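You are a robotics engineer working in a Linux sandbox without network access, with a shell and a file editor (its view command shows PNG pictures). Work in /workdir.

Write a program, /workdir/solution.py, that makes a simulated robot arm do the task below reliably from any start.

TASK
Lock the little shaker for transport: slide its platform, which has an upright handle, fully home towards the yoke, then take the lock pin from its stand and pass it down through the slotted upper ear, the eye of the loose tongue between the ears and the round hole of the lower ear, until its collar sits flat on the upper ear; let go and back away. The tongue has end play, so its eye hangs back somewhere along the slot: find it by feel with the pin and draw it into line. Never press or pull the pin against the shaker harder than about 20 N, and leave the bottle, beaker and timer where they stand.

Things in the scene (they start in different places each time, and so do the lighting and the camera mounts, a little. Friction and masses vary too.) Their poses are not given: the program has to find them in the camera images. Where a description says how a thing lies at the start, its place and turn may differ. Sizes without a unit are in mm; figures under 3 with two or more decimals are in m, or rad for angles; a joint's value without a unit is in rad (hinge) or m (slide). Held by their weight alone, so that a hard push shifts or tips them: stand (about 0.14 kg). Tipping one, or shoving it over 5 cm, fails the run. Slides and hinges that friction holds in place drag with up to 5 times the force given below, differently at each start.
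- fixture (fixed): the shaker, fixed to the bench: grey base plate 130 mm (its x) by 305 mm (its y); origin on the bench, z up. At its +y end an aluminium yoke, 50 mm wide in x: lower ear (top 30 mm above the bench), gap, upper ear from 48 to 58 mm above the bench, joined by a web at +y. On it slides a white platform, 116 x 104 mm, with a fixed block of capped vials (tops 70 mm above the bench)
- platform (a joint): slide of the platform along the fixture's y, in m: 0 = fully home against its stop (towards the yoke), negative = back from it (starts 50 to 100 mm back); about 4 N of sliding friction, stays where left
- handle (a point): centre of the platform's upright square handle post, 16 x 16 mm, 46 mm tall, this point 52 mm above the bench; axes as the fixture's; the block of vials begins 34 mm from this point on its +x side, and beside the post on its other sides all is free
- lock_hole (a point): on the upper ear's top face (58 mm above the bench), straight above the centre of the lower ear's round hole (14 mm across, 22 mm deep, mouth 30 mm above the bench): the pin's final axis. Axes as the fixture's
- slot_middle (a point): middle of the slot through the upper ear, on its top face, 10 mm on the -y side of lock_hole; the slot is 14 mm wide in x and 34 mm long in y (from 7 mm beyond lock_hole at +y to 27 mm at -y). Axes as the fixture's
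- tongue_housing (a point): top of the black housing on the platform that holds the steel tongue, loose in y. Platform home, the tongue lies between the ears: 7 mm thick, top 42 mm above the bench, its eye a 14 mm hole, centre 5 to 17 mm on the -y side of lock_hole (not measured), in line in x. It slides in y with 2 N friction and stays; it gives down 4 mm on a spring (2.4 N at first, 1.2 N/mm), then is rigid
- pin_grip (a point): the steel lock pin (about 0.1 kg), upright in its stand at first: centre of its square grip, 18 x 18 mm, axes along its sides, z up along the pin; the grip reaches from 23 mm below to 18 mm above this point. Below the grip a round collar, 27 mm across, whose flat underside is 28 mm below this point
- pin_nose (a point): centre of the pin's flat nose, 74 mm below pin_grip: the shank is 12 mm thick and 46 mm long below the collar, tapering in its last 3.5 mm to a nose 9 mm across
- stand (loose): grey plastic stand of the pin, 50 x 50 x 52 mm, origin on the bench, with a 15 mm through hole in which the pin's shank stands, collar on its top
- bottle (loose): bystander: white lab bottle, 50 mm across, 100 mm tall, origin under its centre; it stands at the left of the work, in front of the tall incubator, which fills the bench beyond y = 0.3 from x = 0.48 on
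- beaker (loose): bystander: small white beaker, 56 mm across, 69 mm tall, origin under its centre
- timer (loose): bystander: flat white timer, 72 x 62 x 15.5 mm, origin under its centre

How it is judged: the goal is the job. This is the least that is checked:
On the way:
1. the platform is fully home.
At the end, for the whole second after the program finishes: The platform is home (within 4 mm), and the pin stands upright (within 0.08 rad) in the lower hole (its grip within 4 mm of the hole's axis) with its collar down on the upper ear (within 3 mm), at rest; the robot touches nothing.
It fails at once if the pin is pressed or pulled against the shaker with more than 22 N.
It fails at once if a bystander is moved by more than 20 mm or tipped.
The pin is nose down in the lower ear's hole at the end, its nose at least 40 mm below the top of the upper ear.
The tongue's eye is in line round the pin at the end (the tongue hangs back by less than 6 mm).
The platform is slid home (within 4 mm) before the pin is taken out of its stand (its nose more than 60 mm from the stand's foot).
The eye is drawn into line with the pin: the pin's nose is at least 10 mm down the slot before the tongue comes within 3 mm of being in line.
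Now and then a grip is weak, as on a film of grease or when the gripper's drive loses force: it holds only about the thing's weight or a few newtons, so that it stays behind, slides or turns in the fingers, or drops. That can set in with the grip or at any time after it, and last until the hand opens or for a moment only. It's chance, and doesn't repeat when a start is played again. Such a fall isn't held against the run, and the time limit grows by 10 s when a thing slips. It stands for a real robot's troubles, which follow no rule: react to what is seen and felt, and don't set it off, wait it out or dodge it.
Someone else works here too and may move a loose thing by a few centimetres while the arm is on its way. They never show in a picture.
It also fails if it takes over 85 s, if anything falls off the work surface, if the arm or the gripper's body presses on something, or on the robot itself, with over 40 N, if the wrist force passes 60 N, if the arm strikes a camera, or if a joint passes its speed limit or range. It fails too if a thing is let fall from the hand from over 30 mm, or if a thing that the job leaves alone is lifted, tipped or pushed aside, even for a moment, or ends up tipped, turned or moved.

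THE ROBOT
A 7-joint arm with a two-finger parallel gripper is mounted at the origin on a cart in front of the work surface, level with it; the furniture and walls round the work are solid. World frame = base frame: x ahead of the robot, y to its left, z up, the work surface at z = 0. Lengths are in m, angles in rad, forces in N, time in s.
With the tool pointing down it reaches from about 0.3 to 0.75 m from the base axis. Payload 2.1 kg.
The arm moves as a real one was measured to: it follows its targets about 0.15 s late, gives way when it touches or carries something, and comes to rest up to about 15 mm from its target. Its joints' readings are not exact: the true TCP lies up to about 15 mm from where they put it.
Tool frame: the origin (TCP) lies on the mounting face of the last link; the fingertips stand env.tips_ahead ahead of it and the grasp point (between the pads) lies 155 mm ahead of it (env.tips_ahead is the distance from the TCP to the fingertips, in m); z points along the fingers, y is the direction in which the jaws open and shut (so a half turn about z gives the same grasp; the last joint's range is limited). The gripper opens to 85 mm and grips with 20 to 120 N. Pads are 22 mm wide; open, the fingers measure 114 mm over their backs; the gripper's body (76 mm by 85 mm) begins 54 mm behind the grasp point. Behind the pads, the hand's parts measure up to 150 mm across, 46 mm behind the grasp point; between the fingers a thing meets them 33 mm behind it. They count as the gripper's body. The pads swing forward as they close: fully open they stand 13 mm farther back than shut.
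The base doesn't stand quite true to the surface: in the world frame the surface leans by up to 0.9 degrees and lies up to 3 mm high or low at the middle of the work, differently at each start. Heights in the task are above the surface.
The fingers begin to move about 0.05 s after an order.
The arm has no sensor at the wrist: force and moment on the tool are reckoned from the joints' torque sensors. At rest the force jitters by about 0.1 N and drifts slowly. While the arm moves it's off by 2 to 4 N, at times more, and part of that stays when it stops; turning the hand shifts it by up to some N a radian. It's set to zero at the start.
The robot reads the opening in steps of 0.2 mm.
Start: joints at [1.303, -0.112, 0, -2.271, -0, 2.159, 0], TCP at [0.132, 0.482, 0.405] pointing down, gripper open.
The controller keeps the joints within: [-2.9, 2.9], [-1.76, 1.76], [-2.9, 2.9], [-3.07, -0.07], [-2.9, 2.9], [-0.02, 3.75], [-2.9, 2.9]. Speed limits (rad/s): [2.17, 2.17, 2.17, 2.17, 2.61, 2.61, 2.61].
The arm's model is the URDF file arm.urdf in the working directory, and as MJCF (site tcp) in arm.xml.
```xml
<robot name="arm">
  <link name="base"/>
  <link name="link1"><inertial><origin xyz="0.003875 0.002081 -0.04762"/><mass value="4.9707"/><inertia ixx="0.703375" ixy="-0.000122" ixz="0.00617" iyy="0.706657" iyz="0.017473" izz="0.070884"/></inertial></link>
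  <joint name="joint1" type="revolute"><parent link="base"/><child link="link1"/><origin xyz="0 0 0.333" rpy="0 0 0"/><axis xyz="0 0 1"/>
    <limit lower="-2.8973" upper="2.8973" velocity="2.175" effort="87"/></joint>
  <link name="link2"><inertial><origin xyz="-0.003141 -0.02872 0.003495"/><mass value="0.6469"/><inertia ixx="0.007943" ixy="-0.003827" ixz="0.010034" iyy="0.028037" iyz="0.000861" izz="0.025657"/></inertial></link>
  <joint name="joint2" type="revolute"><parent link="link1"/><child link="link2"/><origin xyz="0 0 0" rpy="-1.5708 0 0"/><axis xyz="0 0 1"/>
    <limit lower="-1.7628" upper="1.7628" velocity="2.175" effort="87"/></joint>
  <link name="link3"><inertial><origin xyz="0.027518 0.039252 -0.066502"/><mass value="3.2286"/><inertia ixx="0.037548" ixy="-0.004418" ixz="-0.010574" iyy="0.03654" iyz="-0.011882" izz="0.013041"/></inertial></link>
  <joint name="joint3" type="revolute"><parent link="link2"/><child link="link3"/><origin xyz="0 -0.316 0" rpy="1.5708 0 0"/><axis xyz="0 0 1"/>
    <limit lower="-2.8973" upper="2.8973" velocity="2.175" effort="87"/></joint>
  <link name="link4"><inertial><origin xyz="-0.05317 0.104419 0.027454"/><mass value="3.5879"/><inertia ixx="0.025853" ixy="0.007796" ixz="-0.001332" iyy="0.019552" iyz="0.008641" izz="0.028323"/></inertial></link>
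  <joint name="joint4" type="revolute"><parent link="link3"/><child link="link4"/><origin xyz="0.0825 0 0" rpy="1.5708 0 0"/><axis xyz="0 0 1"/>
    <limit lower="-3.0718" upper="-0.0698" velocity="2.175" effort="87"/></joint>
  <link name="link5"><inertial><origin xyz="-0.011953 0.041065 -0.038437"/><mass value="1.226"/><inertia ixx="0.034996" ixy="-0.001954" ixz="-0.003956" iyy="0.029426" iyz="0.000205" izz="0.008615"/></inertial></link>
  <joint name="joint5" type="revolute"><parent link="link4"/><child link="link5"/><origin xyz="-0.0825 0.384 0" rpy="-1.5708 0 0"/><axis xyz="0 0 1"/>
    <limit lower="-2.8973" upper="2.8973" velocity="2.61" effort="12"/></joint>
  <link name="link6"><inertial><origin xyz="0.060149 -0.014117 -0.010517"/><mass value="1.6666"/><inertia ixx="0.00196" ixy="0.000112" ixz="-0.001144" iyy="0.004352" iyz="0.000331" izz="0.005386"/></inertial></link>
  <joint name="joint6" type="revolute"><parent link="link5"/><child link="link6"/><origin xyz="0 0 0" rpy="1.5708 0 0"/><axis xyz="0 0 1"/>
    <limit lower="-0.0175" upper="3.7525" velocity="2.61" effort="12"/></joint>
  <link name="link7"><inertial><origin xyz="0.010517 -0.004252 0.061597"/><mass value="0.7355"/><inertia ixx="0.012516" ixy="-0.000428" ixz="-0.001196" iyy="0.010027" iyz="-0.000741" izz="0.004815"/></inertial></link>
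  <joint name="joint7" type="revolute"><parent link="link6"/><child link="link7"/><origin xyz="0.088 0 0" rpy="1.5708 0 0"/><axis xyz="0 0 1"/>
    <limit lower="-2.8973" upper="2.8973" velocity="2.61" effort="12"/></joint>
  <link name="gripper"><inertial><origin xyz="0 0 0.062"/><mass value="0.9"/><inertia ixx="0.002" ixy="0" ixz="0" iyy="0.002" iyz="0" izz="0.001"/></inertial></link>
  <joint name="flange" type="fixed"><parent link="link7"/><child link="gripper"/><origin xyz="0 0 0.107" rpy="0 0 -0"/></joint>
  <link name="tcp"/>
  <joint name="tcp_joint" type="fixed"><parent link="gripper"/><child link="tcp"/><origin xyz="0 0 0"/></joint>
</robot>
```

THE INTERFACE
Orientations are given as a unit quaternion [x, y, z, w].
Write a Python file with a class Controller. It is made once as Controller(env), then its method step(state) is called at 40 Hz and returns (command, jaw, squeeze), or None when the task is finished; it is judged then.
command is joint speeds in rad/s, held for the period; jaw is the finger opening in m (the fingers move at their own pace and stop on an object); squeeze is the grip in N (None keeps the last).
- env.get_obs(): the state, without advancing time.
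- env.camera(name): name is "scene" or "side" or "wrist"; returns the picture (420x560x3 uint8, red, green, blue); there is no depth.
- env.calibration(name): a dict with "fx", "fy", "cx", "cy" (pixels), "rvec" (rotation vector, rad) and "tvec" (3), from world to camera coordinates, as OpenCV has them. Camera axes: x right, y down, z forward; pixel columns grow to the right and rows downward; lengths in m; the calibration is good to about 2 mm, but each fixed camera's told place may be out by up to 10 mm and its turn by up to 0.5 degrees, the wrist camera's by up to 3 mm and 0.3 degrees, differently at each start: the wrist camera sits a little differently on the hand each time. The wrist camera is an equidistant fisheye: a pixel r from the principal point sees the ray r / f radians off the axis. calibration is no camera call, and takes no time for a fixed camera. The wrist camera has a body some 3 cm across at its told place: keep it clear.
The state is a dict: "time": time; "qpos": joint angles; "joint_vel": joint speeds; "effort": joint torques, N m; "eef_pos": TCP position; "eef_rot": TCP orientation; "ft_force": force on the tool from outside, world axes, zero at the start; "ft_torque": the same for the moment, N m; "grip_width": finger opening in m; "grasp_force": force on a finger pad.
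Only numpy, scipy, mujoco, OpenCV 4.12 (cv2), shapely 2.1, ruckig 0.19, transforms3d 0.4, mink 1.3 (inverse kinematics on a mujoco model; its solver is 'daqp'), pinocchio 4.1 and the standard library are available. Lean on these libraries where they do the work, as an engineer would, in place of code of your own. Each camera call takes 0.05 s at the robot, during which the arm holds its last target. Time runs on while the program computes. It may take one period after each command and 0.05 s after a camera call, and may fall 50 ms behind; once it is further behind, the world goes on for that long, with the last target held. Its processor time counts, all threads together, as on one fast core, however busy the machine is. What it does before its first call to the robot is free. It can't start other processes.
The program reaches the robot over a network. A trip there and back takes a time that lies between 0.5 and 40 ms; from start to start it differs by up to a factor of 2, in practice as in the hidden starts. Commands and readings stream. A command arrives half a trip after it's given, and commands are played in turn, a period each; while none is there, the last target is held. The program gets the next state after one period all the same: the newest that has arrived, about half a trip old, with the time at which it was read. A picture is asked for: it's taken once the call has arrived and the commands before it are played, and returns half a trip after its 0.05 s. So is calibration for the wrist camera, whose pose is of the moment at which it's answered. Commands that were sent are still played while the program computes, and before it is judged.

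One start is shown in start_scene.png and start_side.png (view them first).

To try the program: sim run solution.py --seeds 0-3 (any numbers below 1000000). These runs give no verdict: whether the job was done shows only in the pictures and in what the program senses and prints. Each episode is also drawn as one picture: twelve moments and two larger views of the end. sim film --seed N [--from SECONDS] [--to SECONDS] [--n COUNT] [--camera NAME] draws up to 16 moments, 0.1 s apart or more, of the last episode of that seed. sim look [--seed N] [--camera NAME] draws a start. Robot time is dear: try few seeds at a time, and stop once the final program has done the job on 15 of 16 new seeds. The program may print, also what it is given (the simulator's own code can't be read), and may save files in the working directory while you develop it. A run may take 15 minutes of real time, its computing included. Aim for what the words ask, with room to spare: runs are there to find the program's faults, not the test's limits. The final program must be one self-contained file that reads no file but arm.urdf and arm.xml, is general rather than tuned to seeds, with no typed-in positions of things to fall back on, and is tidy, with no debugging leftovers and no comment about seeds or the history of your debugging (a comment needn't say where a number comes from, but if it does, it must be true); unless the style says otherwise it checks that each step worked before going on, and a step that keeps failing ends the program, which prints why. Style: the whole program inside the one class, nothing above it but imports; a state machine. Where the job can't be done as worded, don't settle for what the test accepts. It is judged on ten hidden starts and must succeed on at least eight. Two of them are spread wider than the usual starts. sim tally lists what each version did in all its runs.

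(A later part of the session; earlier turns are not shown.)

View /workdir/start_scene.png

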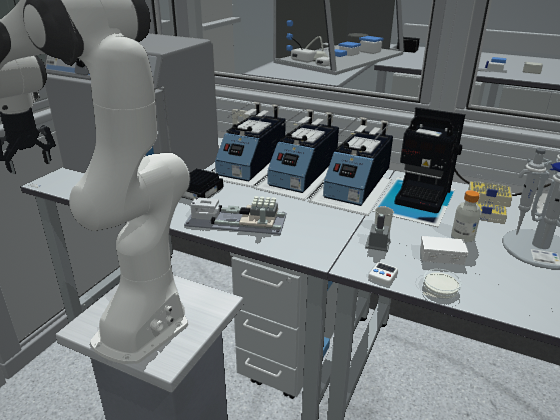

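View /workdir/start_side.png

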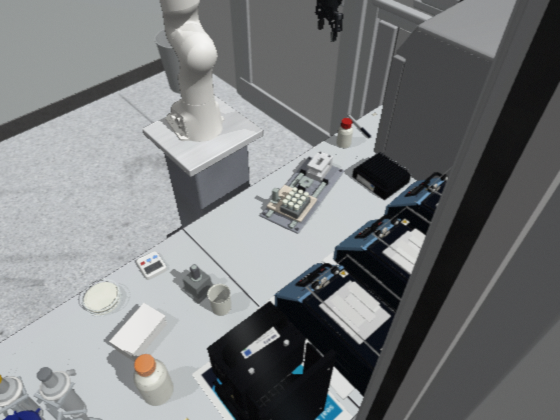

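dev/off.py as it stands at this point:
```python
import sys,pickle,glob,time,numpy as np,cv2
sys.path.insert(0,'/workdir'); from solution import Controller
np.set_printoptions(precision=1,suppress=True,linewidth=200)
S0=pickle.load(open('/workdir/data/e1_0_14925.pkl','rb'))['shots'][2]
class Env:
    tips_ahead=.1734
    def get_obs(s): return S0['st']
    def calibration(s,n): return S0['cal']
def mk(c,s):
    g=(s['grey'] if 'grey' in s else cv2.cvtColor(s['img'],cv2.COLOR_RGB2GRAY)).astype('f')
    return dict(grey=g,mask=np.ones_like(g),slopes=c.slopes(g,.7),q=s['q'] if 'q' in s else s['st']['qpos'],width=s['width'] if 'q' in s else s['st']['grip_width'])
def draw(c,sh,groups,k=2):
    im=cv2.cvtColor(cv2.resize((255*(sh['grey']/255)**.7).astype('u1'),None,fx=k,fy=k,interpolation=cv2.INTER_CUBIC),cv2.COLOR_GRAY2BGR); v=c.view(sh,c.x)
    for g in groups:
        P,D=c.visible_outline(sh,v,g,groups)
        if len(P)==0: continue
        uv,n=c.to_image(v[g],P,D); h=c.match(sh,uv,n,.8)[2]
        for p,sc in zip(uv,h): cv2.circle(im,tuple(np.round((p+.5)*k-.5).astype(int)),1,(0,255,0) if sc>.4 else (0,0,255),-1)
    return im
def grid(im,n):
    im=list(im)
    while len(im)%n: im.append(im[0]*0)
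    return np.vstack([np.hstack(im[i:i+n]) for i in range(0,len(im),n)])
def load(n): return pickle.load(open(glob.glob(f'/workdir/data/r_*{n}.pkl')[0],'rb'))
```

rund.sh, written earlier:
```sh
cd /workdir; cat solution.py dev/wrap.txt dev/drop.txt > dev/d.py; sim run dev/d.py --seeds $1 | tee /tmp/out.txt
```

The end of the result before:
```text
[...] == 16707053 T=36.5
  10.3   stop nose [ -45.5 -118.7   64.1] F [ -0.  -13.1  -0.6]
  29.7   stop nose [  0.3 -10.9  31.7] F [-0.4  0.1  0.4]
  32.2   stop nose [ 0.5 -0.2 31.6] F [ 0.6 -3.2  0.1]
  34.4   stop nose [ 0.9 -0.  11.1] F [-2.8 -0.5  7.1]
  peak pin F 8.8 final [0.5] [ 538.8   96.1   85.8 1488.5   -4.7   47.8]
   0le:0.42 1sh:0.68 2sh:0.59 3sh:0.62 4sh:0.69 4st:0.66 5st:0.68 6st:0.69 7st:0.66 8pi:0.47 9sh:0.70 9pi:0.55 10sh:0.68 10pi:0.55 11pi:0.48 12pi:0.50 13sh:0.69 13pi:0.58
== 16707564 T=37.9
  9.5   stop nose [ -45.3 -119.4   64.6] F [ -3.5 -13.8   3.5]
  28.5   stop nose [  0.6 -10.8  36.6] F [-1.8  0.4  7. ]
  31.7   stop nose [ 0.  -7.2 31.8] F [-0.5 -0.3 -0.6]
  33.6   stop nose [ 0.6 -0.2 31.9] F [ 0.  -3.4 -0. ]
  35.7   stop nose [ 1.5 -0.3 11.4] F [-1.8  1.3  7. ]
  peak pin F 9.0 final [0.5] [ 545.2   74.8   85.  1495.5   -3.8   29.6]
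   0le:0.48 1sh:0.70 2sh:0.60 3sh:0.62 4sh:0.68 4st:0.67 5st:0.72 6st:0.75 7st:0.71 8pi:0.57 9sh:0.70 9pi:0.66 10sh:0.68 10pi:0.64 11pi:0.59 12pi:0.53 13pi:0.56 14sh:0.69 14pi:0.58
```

```bash
cd /workdir && cp solution.py dev/v2.py; ls -t pics | head; grep drawn /tmp/out.txt; bash dev/rund.sh 18-21 | grep -v drawn
```

```text
film_31_17.png
film_31_16.png
film_31_15.png
film_31_14.png
a.png
film_27_13.png
film_27_12.png
film_27_11.png
film_27_10.png
film_23_13.png
seed 14 drawn, picture: /workdir/pics/film_31_14.png
seed 15 drawn, picture: /workdir/pics/film_31_15.png
seed 16 drawn, picture: /workdir/pics/film_31_16.png
seed 17 drawn, picture: /workdir/pics/film_31_17.png
seed 18: ran (82.26 s, 6.39 s of it while the program computed)
  peaks (forces smoothed over 0.04 s; joint_speed as a share of its limit): {'wrist_N': 10.98, 'joint_speed': 0.89}
  printed:
    data/r_16783944.pkl
    drop after 1.5510438271000568
    dropped; hand at [ 0.  -0.   0.1]
    21.5 s, aim_pin: the pin has dropped
    The shaker is locked.
seed 19: ran (74.23 s, 6.67 s of it while the program computed)
  peaks (forces smoothed over 0.04 s; joint_speed as a share of its limit): {'wrist_N': 19.5, 'joint_speed': 0.9}
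  printed:
    data/r_16784062.pkl
    drop after 1.6276530701037257
    dropped; hand at [-0.  -0.   0.1]
    22.6 s, aim_pin: the pin has dropped
    The shaker is locked.
seed 20: ran (45.47 s, 11.44 s of it while the program computed)
  peaks (forces smoothed over 0.04 s; joint_speed as a share of its limit): {'wrist_N': 13.7, 'joint_speed': 0.56}
  printed:
    data/r_16783149.pkl
    24.6 s, lift_pin: the pin slipped as it was lifted
    drop after 1.4578076813701082
    dropped; hand at [-0.  -0.   0.1]
    31.8 s, aim_pin: the pin has dropped
    33.8 s, find_loose_pin: the pin is not to be seen
    35.9 s, find_loose_pin: the pin is not to be seen
    38.0 s, find_loose_pin: the pin is not to be seen
    40.1 s, find_loose_pin: the pin is not to be seen
    42.4 s, find_loose_pin: the pin is not to be seen
    Giving up, the shaker is not locked: the pin is not to be seen.
seed 21: ran (66.92 s, 16.02 s of it while the program computed)
  peaks (forces smoothed over 0.04 s; joint_speed as a share of its limit): {'wrist_N': 19.89, 'joint_speed': 0.66}
  printed:
    data/r_16783916.pkl
    drop after 1.8644575175025784
    dropped; hand at [ 0.  -0.   0.1]
    22.4 s, aim_pin: the pin has dropped
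    28.6 s, reach_loose_pin: the pin is not where it was seen
    37.5 s, reach_loose_pin: the pin is not where it was seen
    46.5 s, reach_loose_pin: the pin is not where it was seen
    55.4 s, reach_loose_pin: the pin is not where it was seen
    64.4 s, reach_loose_pin: the pin is not where it was seen
    Giving up, the shaker is not locked: the pin is not where it was seen.
4 run
```

View /workdir/pics/film_31_14.png

```bash
cd /workdir && cat > dev/t12.py <<'E'
from off import *
ims=[]
for n in ('3149','3916'):
    D=load(n); S=D['shots']; print([(i,s['state']) for i,s in enumerate(S)])
    k=[i for i,s in enumerate(S) if s['state']=='find_loose_pin'][0]
    for i in (k,k+1):
        c=Controller(Env()); c.x=S[i].get('x',S[i]['x0']); c.holder='bench'; ims.append(draw(c,mk(c,S[i]),('pin',),k=1.5) if 0 else draw(c,mk(c,S[i]),('pin',),2))
    print('\n'.join(m for m in D['msgs'] if 'fit %d '%k in m or 'fit %d '%(k+1) in m))
cv2.imwrite('pics/a.png',grid(ims,2))
E
OMP_NUM_THREADS=1 python dev/t12.py
```

View /workdir/pics/a.png

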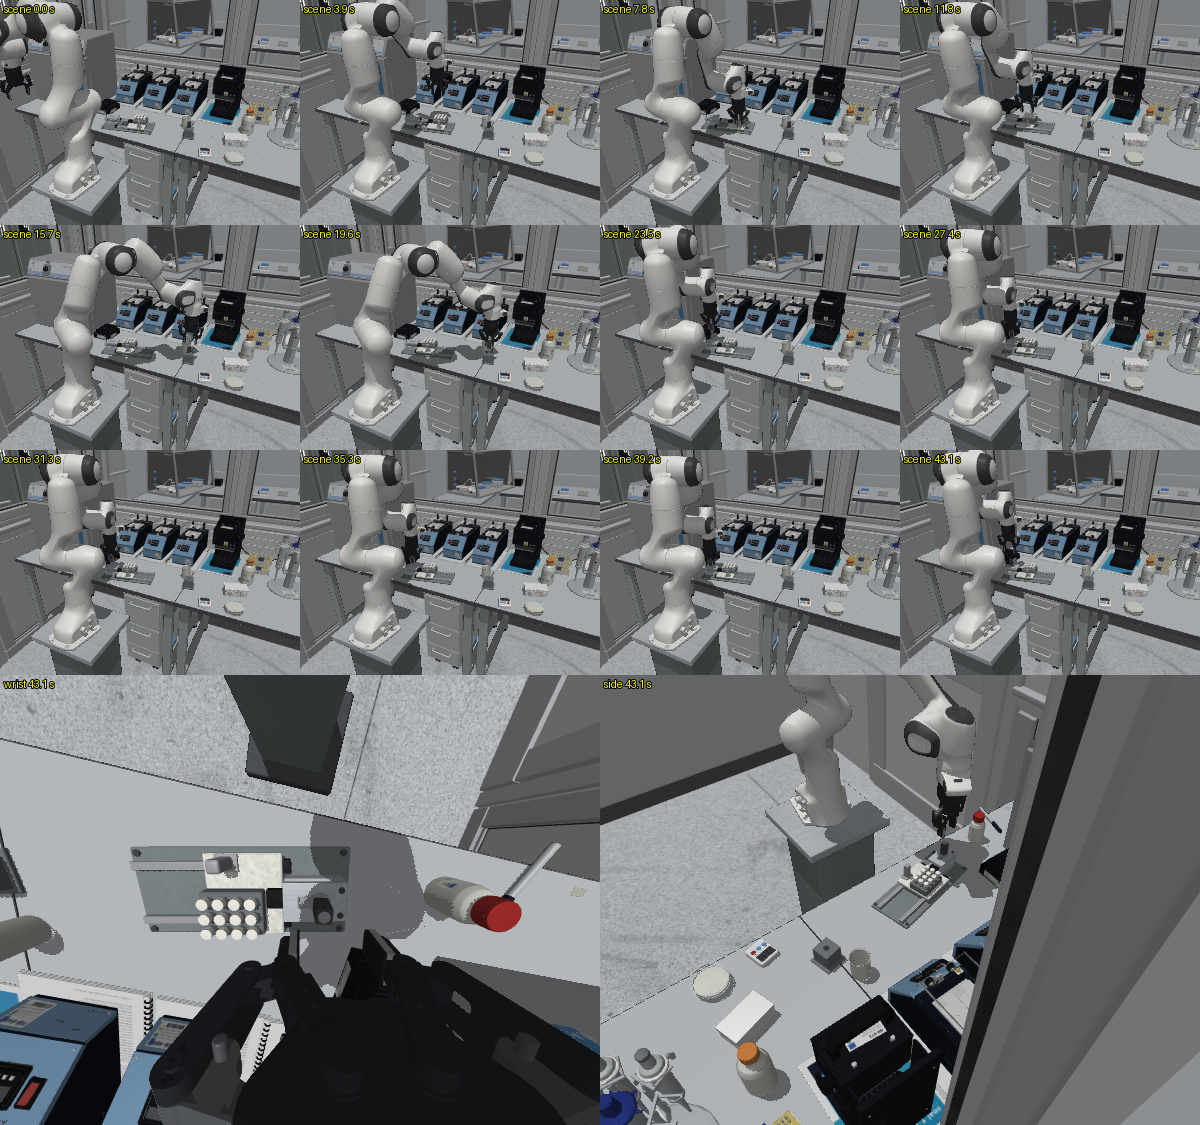

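```text
[(0, 'find_fingers'), (1, 'find_shaker'), (2, 'grip_handle'), (3, 'slide_home'), (4, 'find_stand'), (5, 'reach_pin'), (6, 'reach_pin'), (7, 'reach_pin'), (8, 'lift_pin'), (9, 'reach_pin'), (10, 'reach_pin'), (11, 'lift_pin'), (12, 'aim_pin'), (13, 'find_loose_pin'), (14, 'find_loose_pin'), (15, 'find_loose_pin'), (16, 'find_loose_pin'), (17, 'find_loose_pin')]
33.8   fit 13 ('shaker', 'platform') 2 0.64 [ 539.9  115.3    9.4    0.1  405.8 -394.9  163.4    0.1    0.2    1.3    1.8   -3.4   -0.3]
33.8   fit 13 ('shaker', 'platform') 6 0.64 [ 539.9  115.3    9.4    0.1  405.8 -394.9  163.4    0.1    0.2    1.3    1.8   -3.4   -0.3]
33.8   fit 13 ('shaker', 'platform') 10 0.64 [ 539.9  115.3    9.4    0.1  405.8 -394.9  163.3    0.1    0.2    1.3    1.8   -3.4   -0.3]
33.8   fit 13 ('stand', 'pin') 3 0.12 [ 539.9  115.2    9.2    0.1  405.1 -395.5  163.7    0.4   -0.    -0.    -0.     0.  -217.6]
33.8   fit 13 ('stand', 'pin') 3 0.14 [ 539.9  115.2    9.2    0.1  405.  -395.6  163.7   -0.6   -0.     0.    -0.1   -0.  -680.6]
33.8   fit 13 ('stand', 'pin') 3 0.14 [ 539.9  115.2    9.2    0.1  405.  -395.6  165.2   -0.8   -0.1    0.    -0.     0.   701.7]
33.8   fit 13 ('stand', 'pin') 3 0.21 [ 539.9  115.2    9.2    0.1  399.9 -460.9   60.2    0.1   -0.5    0.     0.    -0.1 -103.4]
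33.8   fit 13 ('stand', 'pin') 3 0.21 [ 539.9  115.2    9.1    0.1  400.1 -461.    55.3    0.6   -0.7    0.     0.1   -0.1 -425.1]
33.8   fit 13 ('stand', 'pin') 3 0.21 [ 539.9  115.2    9.1    0.1  400.2 -460.8   46.3    0.6   -0.2    0.    -0.    -0.1  501. ]
33.8   fit 13 ('pin',) 3 0.0 [ 539.9  115.3    9.4    0.1  405.8 -394.9  163.3  539.9  115.3   86.  1580.2    0.     0. ]
33.8   fit 13 ('pin',) 3 0.0 [ 539.9  115.3    9.4    0.1  405.8 -394.9  163.3  540.2   86.   101.7 1580.2 -250.     0. ]
33.8   fit 13 ('pin',) 3 0.0 [ 539.9  115.3    9.4    0.1  405.8 -394.9  163.3  540.   104.3  104.  1580.2    0.     0. ]
33.8   fit 13 ('pin',) 3 0.0 [ 539.9  115.3    9.4    0.1  405.8 -394.9  163.3  539.8  122.6  101.7 1580.2  250.     0. ]
33.8   fit 13 ('pin',) 3 0.0 [ 539.9  115.3    9.4    0.1  405.8 -394.9  163.3  540.1   90.   101.7 1580.2 -250.     0. ]
33.8   fit 13 ('pin',) 3 0.0 [ 539.9  115.3    9.4    0.1  405.8 -394.9  163.3  540.   108.3  104.  1580.2    0.     0. ]
33.8   fit 13 ('pin',) 3 0.0 [ 539.9  115.3    9.4    0.1  405.8 -394.9  163.3  539.8  126.6  101.7 1580.2  250.     0. ]
33.8   fit 13 ('pin',) 3 0.0 [ 539.9  115.3    9.4    0.1  405.8 -394.9  163.3  540.2   82.   101.7 1580.2 -250.     0. ]
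33.8   fit 13 ('pin',) 3 0.0 [ 539.9  115.3    9.4    0.1  405.8 -394.9  163.3  540.   100.3  104.  1580.2    0.     0. ]
33.8   fit 13 ('pin',) 3 0.0 [ 539.9  115.3    9.4    0.1  405.8 -394.9  163.3  539.9  118.6  101.7 1580.2  250.     0. ]
33.8   fit 13 ('pin',) 3 0.22 [ 539.8  115.5    9.8    0.1  405.9 -394.7  163.7  416.8  -47.3    6.4 2444.8 1646.3 -163.7]
33.8   fit 13 ('pin',) 3 0.29 [ 540.   115.1    9.1    0.1  405.7 -395.1  163.   459.   -81.7    5.4 -972.5 1654.9  110.2]
33.8   fit 13 ('pin',) 3 0.32 [ 539.8  115.4    9.5    0.1  405.8 -394.9  163.4  427.4  -36.6    4.7 2212.8 1647.9  -91.7]
33.8   fit 13 ('pin',) 3 0.26 [ 539.8  115.5    9.8    0.1  405.9 -394.7  163.7  419.3  -54.5   24.5 2374.5 1763.2 -133.1]
33.8   fit 13 ('pin',) 3 0.29 [ 540.   114.9    8.7    0.1  405.5 -395.2  162.6  460.8  -89.4   26.3 -987.1 1552.5   77.8]
33.8   fit 13 ('pin',) 3 0.31 [ 539.9  115.2    9.2    0.1  405.7 -395.   163.1  429.1  -42.5   18.1 2199.6 1733.   -75.9]
33.8   fit 13 ('pin',) 3 0.2 [ 539.9  115.4    9.5    0.1  405.9 -394.9  163.4  417.7  -59.6   54.3 2485.1 1468.4 -225.8]
33.8   fit 13 ('pin',) 3 0.2 [ 540.   115.1    9.     0.1  405.7 -395.1  162.9  423.7  -64.7   48.2 2427.7 1783.7 -139.6]
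33.8   fit 13 ('pin',) 3 0.26 [ 539.8  115.4    9.6    0.1  405.9 -394.8  163.5  456.5  -95.3   54.6 -687.2 1869.6   19.2]
33.8   fit 13 ('pin',) 3 0.18 [ 539.9  115.3    9.3    0.1  405.8 -394.9  163.2  419.5  -66.3   76.3 2453.8 1551.7 -154.3]
33.8   fit 13 ('pin',) 3 0.25 [ 540.   115.1    9.1    0.1  405.7 -395.1  163.   458.  -100.    69.7 -666.3 1840.7  198.3]
33.8   fit 13 ('pin',) 3 0.21 [ 539.8  115.3    9.4    0.1  405.7 -394.9  163.3  429.5  -75.4   76.5 2341.9 1802.  -296.7]
35.9   fit 14 ('shaker', 'platform') 2 0.64 [ 539.8  115.3    9.4    0.   405.8 -394.9  163.3    0.1    0.2    1.3    1.8   -3.4   -0.3]
35.9   fit 14 ('shaker', 'platform') 6 0.64 [ 539.8  115.3    9.4    0.   405.8 -394.9  163.3    0.1    0.2    1.3    1.8   -3.4   -0.3]
35.9   fit 14 ('shaker', 'platform') 10 0.64 [ 539.8  115.3    9.4    0.   405.8 -394.9  163.3    0.1    0.2    1.3    1.8   -3.4   -0.3]
35.9   fit 14 ('stand', 'pin') 3 0.13 [ 539.8  115.3    9.1    0.   404.9 -395.5  165.8   -0.2    0.3   -0.     0.    -0.    43.2]
35.9   fit 14 ('stand', 'pin') 3 0.13 [ 539.8  115.3    9.1    0.   404.9 -395.5  164.8   -0.9   -0.     0.    -0.1   -0.  -677.1]
35.9   fit 14 ('stand', 'pin') 3 0.14 [ 539.8  115.3    9.1    0.   404.9 -395.5  166.2   -1.    -0.2    0.    -0.     0.   691.3]
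35.9   fit 14 ('stand', 'pin') 3 0.21 [ 539.8  115.2    9.2    0.   399.6 -460.9   70.6    0.2   -0.7    0.     0.    -0.1 -116.2]
35.9   fit 14 ('stand', 'pin') 3 0.21 [ 539.8  115.2    9.1    0.   399.8 -461.    67.     0.8   -0.7    0.     0.1   -0.1 -431.3]
35.9   fit 14 ('stand', 'pin') 3 0.21 [ 539.8  115.2    9.1    0.   399.9 -460.8   60.4    0.7   -0.4    0.     0.    -0.1  464.9]
35.9   fit 14 ('pin',) 3 0.0 [ 539.8  115.3    9.4    0.   405.8 -394.9  163.3  539.8  115.3   86.  1580.2    0.     0. ]
35.9   fit 14 ('pin',) 3 0.0 [ 539.8  115.3    9.4    0.   405.8 -394.9  163.3  540.1   86.   101.7 1580.2 -250.     0. ]
35.9   fit 14 ('pin',) 3 0.0 [ 539.8  115.3    9.4    0.   405.8 -394.9  163.3  539.9  104.3  104.  1580.2    0.     0. ]
35.9   fit 14 ('pin',) 3 0.0 [ 539.8  115.3    9.4    0.   405.8 -394.9  163.3  539.8  122.6  101.7 1580.2  250.     0. ]
35.9   fit 14 ('pin',) 3 0.0 [ 539.8  115.3    9.4    0.   405.8 -394.9  163.3  540.1   90.   101.7 1580.2 -250.     0. ]
35.9   fit 14 ('pin',) 3 0.0 [ 539.8  115.3    9.4    0.   405.8 -394.9  163.3  539.9  108.3  104.  1580.2    0.     0. ]
35.9   fit 14 ('pin',) 3 0.0 [ 539.8  115.3    9.4    0.   405.8 -394.9  163.3  539.7  126.6  101.7 1580.2  250.     0. ]
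35.9   fit 14 ('pin',) 3 0.0 [ 539.8  115.3    9.4    0.   405.8 -394.9  163.3  540.1   82.   101.7 1580.2 -250.     0. ]
35.9   fit 14 ('pin',) 3 0.0 [ 539.8  115.3    9.4    0.   405.8 -394.9  163.3  540.   100.3  104.  1580.2    0.     0. ]
35.9   fit 14 ('pin',) 3 0.0 [ 539.8  115.3    9.4    0.   405.8 -394.9  163.3  539.8  118.6  101.7 1580.2  250.     0. ]
35.9   fit 14 ('pin',) 3 0.22 [ 539.7  115.5    9.7    0.   405.9 -394.7  163.6  416.7  -47.1    5.8 2437.7 1620.1 -149.3]
35.9   fit 14 ('pin',) 3 0.3 [ 539.9  115.2    9.2    0.   405.8 -395.   163.1  459.2  -82.4    7.  -973.4 1646.5  112.9]
35.9   fit 14 ('pin',) 3 0.32 [ 539.8  115.4    9.4    0.   405.8 -394.8  163.4  427.3  -36.7    5.1 2215.6 1643.2  -91.7]
35.9   fit 14 ('pin',) 3 0.22 [ 539.7  115.4    9.6    0.   405.8 -394.8  163.5  420.   -53.1   23.1 2354.1 1721.6 -337.7]
35.9   fit 14 ('pin',) 3 0.3 [ 539.9  115.1    8.9    0.   405.6 -395.1  162.9  460.8  -89.3   26.2 -989.6 1524.1   85.9]
35.9   fit 14 ('pin',) 3 0.31 [ 539.8  115.2    9.1    0.   405.7 -395.   163.1  429.   -42.5   18.2 2200.8 1731.8  -76. ]
35.9   fit 14 ('pin',) 3 0.2 [ 539.9  115.4    9.4    0.   405.9 -394.8  163.3  417.4  -59.2   52.8 2482.6 1486.8 -211.9]
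35.9   fit 14 ('pin',) 3 0.2 [ 539.9  115.1    9.     0.   405.7 -395.1  162.9  423.6  -64.5   47.8 2426.6 1779.1 -130.1]
35.9   fit 14 ('pin',) 3 0.26 [ 539.9  115.3    9.3    0.   405.8 -394.9  163.2  459.6  -93.    47.8 -972.4 1726.5   31.3]
35.9   fit 14 ('pin',) 3 0.18 [ 539.9  115.3    9.3    0.   405.8 -394.9  163.2  419.6  -66.5   76.4 2452.2 1570.5 -166.8]
35.9   fit 14 ('pin',) 3 0.25 [ 539.9  115.1    8.9    0.   405.7 -395.1  162.9  458.1  -99.6   69.2 -667.8 1838.4  217.1]
35.9   fit 14 ('pin',) 3 0.19 [ 539.7  115.4    9.5    0.   405.7 -394.8  163.5  429.   -76.1   77.3 2391.5 1845.6 -150.9]
[(0, 'find_fingers'), (1, 'find_shaker'), (2, 'grip_handle'), (3, 'slide_home'), (4, 'find_stand'), (5, 'reach_pin'), (6, 'reach_pin'), (7, 'lift_pin'), (8, 'aim_pin'), (9, 'find_loose_pin'), (10, 'reach_loose_pin'), (11, 'find_loose_pin'), (12, 'reach_loose_pin'), (13, 'find_loose_pin'), (14, 'reach_loose_pin'), (15, 'find_loose_pin'), (16, 'reach_loose_pin'), (17, 'find_loose_pin'), (18, 'reach_loose_pin')]
24.5   fit 9 ('shaker', 'platform') 2 0.71 [ 563.7   96.9 -243.6    0.9  512.8 -300.7 -385.3    0.1    0.1    1.2    0.     1.1   -0.2]
24.5   fit 9 ('shaker', 'platform') 6 0.71 [ 563.7   96.9 -243.6    0.9  512.8 -300.7 -385.3    0.1    0.1    1.2    0.     1.1   -0.2]
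24.5   fit 9 ('shaker', 'platform') 10 0.71 [ 563.7   96.9 -243.6    0.9  512.8 -300.7 -385.3    0.1    0.1    1.2    0.     1.1   -0.2]
24.5   fit 9 ('stand', 'pin') 3 0.12 [ 563.6   96.9 -243.5    0.9  512.5 -300.1 -374.3    0.5   -0.4    0.     0.    -0.     3.4]
24.5   fit 9 ('stand', 'pin') 3 0.12 [ 563.6   96.9 -243.5    0.9  512.5 -300.1 -374.4    0.3   -0.5    0.    -0.     0.1 -526.4]
24.5   fit 9 ('stand', 'pin') 3 0.12 [ 563.6   96.9 -243.5    0.9  512.5 -300.1 -374.     0.6   -0.2    0.     0.1   -0.   541.7]
24.5   fit 9 ('stand', 'pin') 3 0.13 [ 563.5   96.9 -243.7    0.9  505.9 -298.5 -601.7   -0.1    0.    -0.     0.     0.    55.8]
24.5   fit 9 ('stand', 'pin') 3 0.12 [ 563.5   96.5 -244.5    0.9  507.1 -297.8 -533.7   -0.5    0.    -0.    -0.     0.1 -471.3]
24.5   fit 9 ('stand', 'pin') 3 0.12 [ 563.5   96.8 -243.9    0.9  506.2 -298.3 -579.8   -0.2   -0.4   -0.    -0.1   -0.   482.8]
24.5   fit 9 ('pin',) 3 0.09 [ 565.8   93.4 -250.5    1.   512.1 -304.  -392.3  560.9   98.4   87.6 1329.4    0.6   55.6]
24.5   fit 9 ('pin',) 3 0.05 [ 564.8   95.8 -245.9    1.   512.9 -301.8 -387.8  554.9   68.9  101.6 1327.6 -248.5   28.6]
24.5   fit 9 ('pin',) 3 0.06 [ 565.1   95.7 -246.2    1.   513.1 -301.9 -388.1  558.7   86.5  103.1 1327.    -5.6   -4.7]
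24.5   fit 9 ('pin',) 3 0.08 [ 564.8   95.4 -246.6    1.   512.6 -302.2 -388.4  564.   104.6  102.  1327.5  252.9   21. ]
24.5   fit 9 ('pin',) 3 0.04 [ 564.7   97.  -243.9    1.   513.6 -300.7 -385.8  555.6   71.9  100.  1328.5 -251.7   50.6]
24.5   fit 9 ('pin',) 3 0.1 [ 565.6   93.8 -249.6    1.   512.3 -303.6 -391.4  559.4   91.4  105.1 1330.6    1.7   86.4]
24.5   fit 9 ('pin',) 3 0.1 [ 564.9   95.9 -245.7    1.   513.1 -301.7 -387.6  564.5  108.   101.1 1325.9  241.8  -11.1]
24.5   fit 9 ('pin',) 3 0.04 [ 564.8   94.7 -247.7    1.   512.2 -302.7 -389.4  554.3   65.7  103.4 1327.7 -246.4   28.4]
24.5   fit 9 ('pin',) 3 0.07 [ 565.6   94.3 -248.9    1.   512.6 -303.2 -390.8  557.2   83.4  104.4 1329.2    0.5   51.5]
24.5   fit 9 ('pin',) 3 0.08 [ 564.6   95.3 -246.6    1.   512.5 -302.2 -388.4  563.3  100.8  102.5 1328.6  258.1   18.8]
24.5   fit 9 ('pin',) 3 0.45 [  563.6    96.9  -243.6     0.9   512.7  -300.7  -385.3   580.4   189.     17.5 -1811.7  1887.1    29.2]
24.5   fit 9 ('pin',) 3 0.47 [  563.6    97.4  -242.7     0.9   513.1  -300.2  -384.4   581.7   195.     14.7 -1811.9  1794.4    64.2]
24.5   fit 9 ('pin',) 3 0.46 [  563.6    97.9  -241.9     0.9   513.4  -299.8  -383.6   583.    202.2     7.5 -1816.1  1853.1   230. ]
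24.5   fit 9 ('pin',) 3 0.45 [  563.7    96.6  -244.1     0.9   512.6  -301.   -385.7   575.5   169.9    34.2 -1812.5  1911.1     1.8]
24.5   fit 9 ('pin',) 3 0.5 [  563.7    97.1  -243.3     0.9   512.9  -300.6  -385.    577.1   177.5    33.1 -1815.4  1735.8    21.6]
24.5   fit 9 ('pin',) 3 0.5 [  563.5    97.8  -242.      0.9   513.3  -299.9  -383.7   578.2   183.2    27.8 -1813.5  1768.9    43.3]
24.5   fit 9 ('pin',) 3 0.42 [  563.8    96.2  -244.9     0.9   512.4  -301.4  -386.5   569.8   148.4    55.3 -1817.1  1830.9   -19.4]
24.5   fit 9 ('pin',) 3 0.48 [  563.7    96.9  -243.7     0.9   512.8  -300.8  -385.3   572.6   160.3    51.3 -1818.6  1688.1    -5.7]
24.5   fit 9 ('pin',) 3 0.3 [ 563.8   96.5 -244.3    0.9  512.6 -301.1 -386.   579.2  194.6   62.8 1393.4 1562.4  -59. ]
24.5   fit 9 ('pin',) 3 0.37 [  563.7    96.4  -244.4     0.9   512.5  -301.2  -386.    562.5   123.3    79.4 -1827.7  1705.     15.4]
24.5   fit 9 ('pin',) 3 0.42 [  563.8    96.2  -244.9     0.9   512.3  -301.4  -386.5   567.    138.9    73.3 -1821.7  1627.    -28.7]
24.5   fit 9 ('pin',) 3 0.27 [ 564.    96.2 -244.9    0.9  512.6 -301.3 -386.6  573.2  170.1   82.9 1382.9 1629.5 -168. ]
28.6   fit 10 ('shaker', 'platform') 2 0.26 [  563.3    97.1  -243.8     0.8   512.5  -300.5  -385.2   576.8   177.6    33.2 -1815.7  1737.6    22.1]
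28.6   fit 10 ('shaker', 'platform') 6 0.26 [  563.3    97.2  -243.8     0.8   512.4  -300.5  -385.2   576.7   177.6    33.2 -1815.7  1737.6    22.1]
28.6   fit 10 ('shaker', 'platform') 10 0.27 [  563.3    97.2  -243.8     0.8   512.4  -300.5  -385.2   576.7   177.6    33.2 -1815.7  1737.7    22.1]
28.6   fit 10 ('pin',) 6 0.16 [  563.8    96.8  -243.7     0.9   512.9  -300.8  -385.4   581.3   199.6    10.3 -1853.5  1709.8   105.4]
28.6   fit 10 ('pin',) 6 0.15 [  564.     96.7  -243.8     0.9   512.9  -300.9  -385.6   580.6   199.3     9.7 -1825.2  1471.8    58.8]
28.6   fit 10 ('pin',) 6 0.17 [  563.7    96.1  -244.9     0.9   512.3  -301.4  -386.5   582.3   200.8     8.3 -1827.9  1984.2   127.7]
28.6   fit 10 ('pin',) 6 0.15 [  563.9    96.7  -243.9     0.9   512.8  -300.9  -385.6   578.8   191.1    18.1 -1858.3  1640.1    55.7]
28.6   fit 10 ('pin',) 6 0.21 [  564.     96.7  -244.      0.9   512.9  -301.   -385.7   578.5   190.8    18.6 -1806.9  1422.1    45.8]
28.6   fit 10 ('pin',) 6 0.17 [  563.8    96.3  -244.6     0.9   512.5  -301.3  -386.2   579.2   191.8    18.3 -1855.2  1823.2    61.7]
28.6   fit 10 ('pin',) 6 0.12 [  563.9    97.5  -242.5     1.    513.4  -300.2  -384.4   577.2   181.1    35.7 -1761.1  1603.7  -145.9]
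28.6   fit 10 ('pin',) 6 0.17 [  563.5    96.3  -244.7     0.9   512.2  -301.2  -386.3   579.8   183.6    30.3 -1730.3  1368.   -311.2]
28.6   fit 10 ('pin',) 6 0.1 [  563.7    98.5  -240.7     1.    513.9  -299.3  -382.7   577.9   179.7    31.7 -1753.3  1765.7  -271.4]
28.6   fit 10 ('pin',) 6 0.15 [  563.4    97.1  -243.3     0.9   512.7  -300.5  -384.9   577.5   173.8    33.3 -1757.8  1598.1  -244.5]
28.6   fit 10 ('pin',) 6 0.19 [  563.5    96.5  -244.4     0.9   512.3  -301.1  -386.    577.6   174.9    38.8 -1773.2  1260.4  -254.4]
28.6   fit 10 ('pin',) 6 0.14 [  563.5    96.9  -243.6     0.9   512.6  -300.7  -385.2   576.8   174.1    35.4 -1802.9  1846.9  -228.4]
28.6   fit 10 ('pin',) 6 0.12 [  563.5    97.1  -243.3     0.9   512.7  -300.5  -384.9   575.    165.1    43.  -1749.9  1752.3   -44.3]
28.6   fit 10 ('pin',) 6 0.08 [  563.3    96.5  -244.5     0.9   512.1  -301.1  -386.    576.5   166.5    47.4 -1751.7  1379.   -203. ]
28.6   fit 10 ('pin',) 6 0.11 [  563.6    96.8  -243.8     0.9   512.7  -300.8  -385.4   573.9   165.5    44.9 -1815.6  1893.9   -53.8]
28.6   fit 10 ('pin',) 6 0.11 [  563.9    96.8  -243.4     1.    513.   -300.8  -385.3   570.3   157.     63.2 -1934.7  1459.4     7.6]
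28.6   fit 10 ('pin',) 6 0.11 [  564.     97.5  -242.5     1.    513.5  -300.2  -384.3   569.7   155.3    59.  -1818.5  1405.9   -82.2]
28.6   fit 10 ('pin',) 6 0.12 [  563.9    97.6  -242.1     1.    513.5  -300.1  -384.    569.9   155.5    61.8 -1889.   1831.3   -62.6]
28.6   fit 10 ('pin',) 6 0.1 [  564.1    96.4  -244.2     1.    512.8  -301.3  -386.1   566.9   148.8    70.9 -1934.6  1532.2   -86.9]
28.6   fit 10 ('pin',) 6 0.13 [  563.7    96.9  -243.4     1.    512.8  -300.7  -385.2   570.1   148.6    73.9 -1866.1  1480.8   -42. ]
28.6   fit 10 ('pin',) 6 0.11 [  563.7    95.5  -246.1     0.9   511.8  -302.   -387.5   568.9   150.4    60.1 -1868.3  1999.9   -39.6]
28.6   fit 10 ('pin',) 6 0.09 [  563.7    97.3  -242.8     0.9   513.1  -300.4  -384.5   567.    139.     73.5 -1846.1  1640.5   -38.9]
28.6   fit 10 ('pin',) 6 0.18 [  563.5    97.1  -243.2     0.9   512.8  -300.5  -384.9   568.2   139.9    74.4 -1897.   1253.3    59.8]
28.6   fit 10 ('pin',) 6 0.09 [  563.7    96.8  -243.7     0.9   512.8  -300.8  -385.4   567.3   139.7    75.9 -1811.1  1750.5    -2.1]
28.6   fit 10 ('pin',) 6 0.11 [  563.4    97.4  -242.8     0.9   512.8  -300.2  -384.4   567.2   130.3    80.6 -1738.1  1815.6   -71.6]
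28.6   fit 10 ('pin',) 6 0.08 [  563.3    96.4  -244.4     0.9   512.2  -301.1  -385.9   567.3   132.3    81.2 -1828.6  1336.6   -47.1]
28.6   fit 10 ('pin',) 6 0.08 [  563.4    97.   -243.5     0.9   512.6  -300.5  -385.    567.4   131.     81.3 -1739.7  1948.4   -75.4]
```

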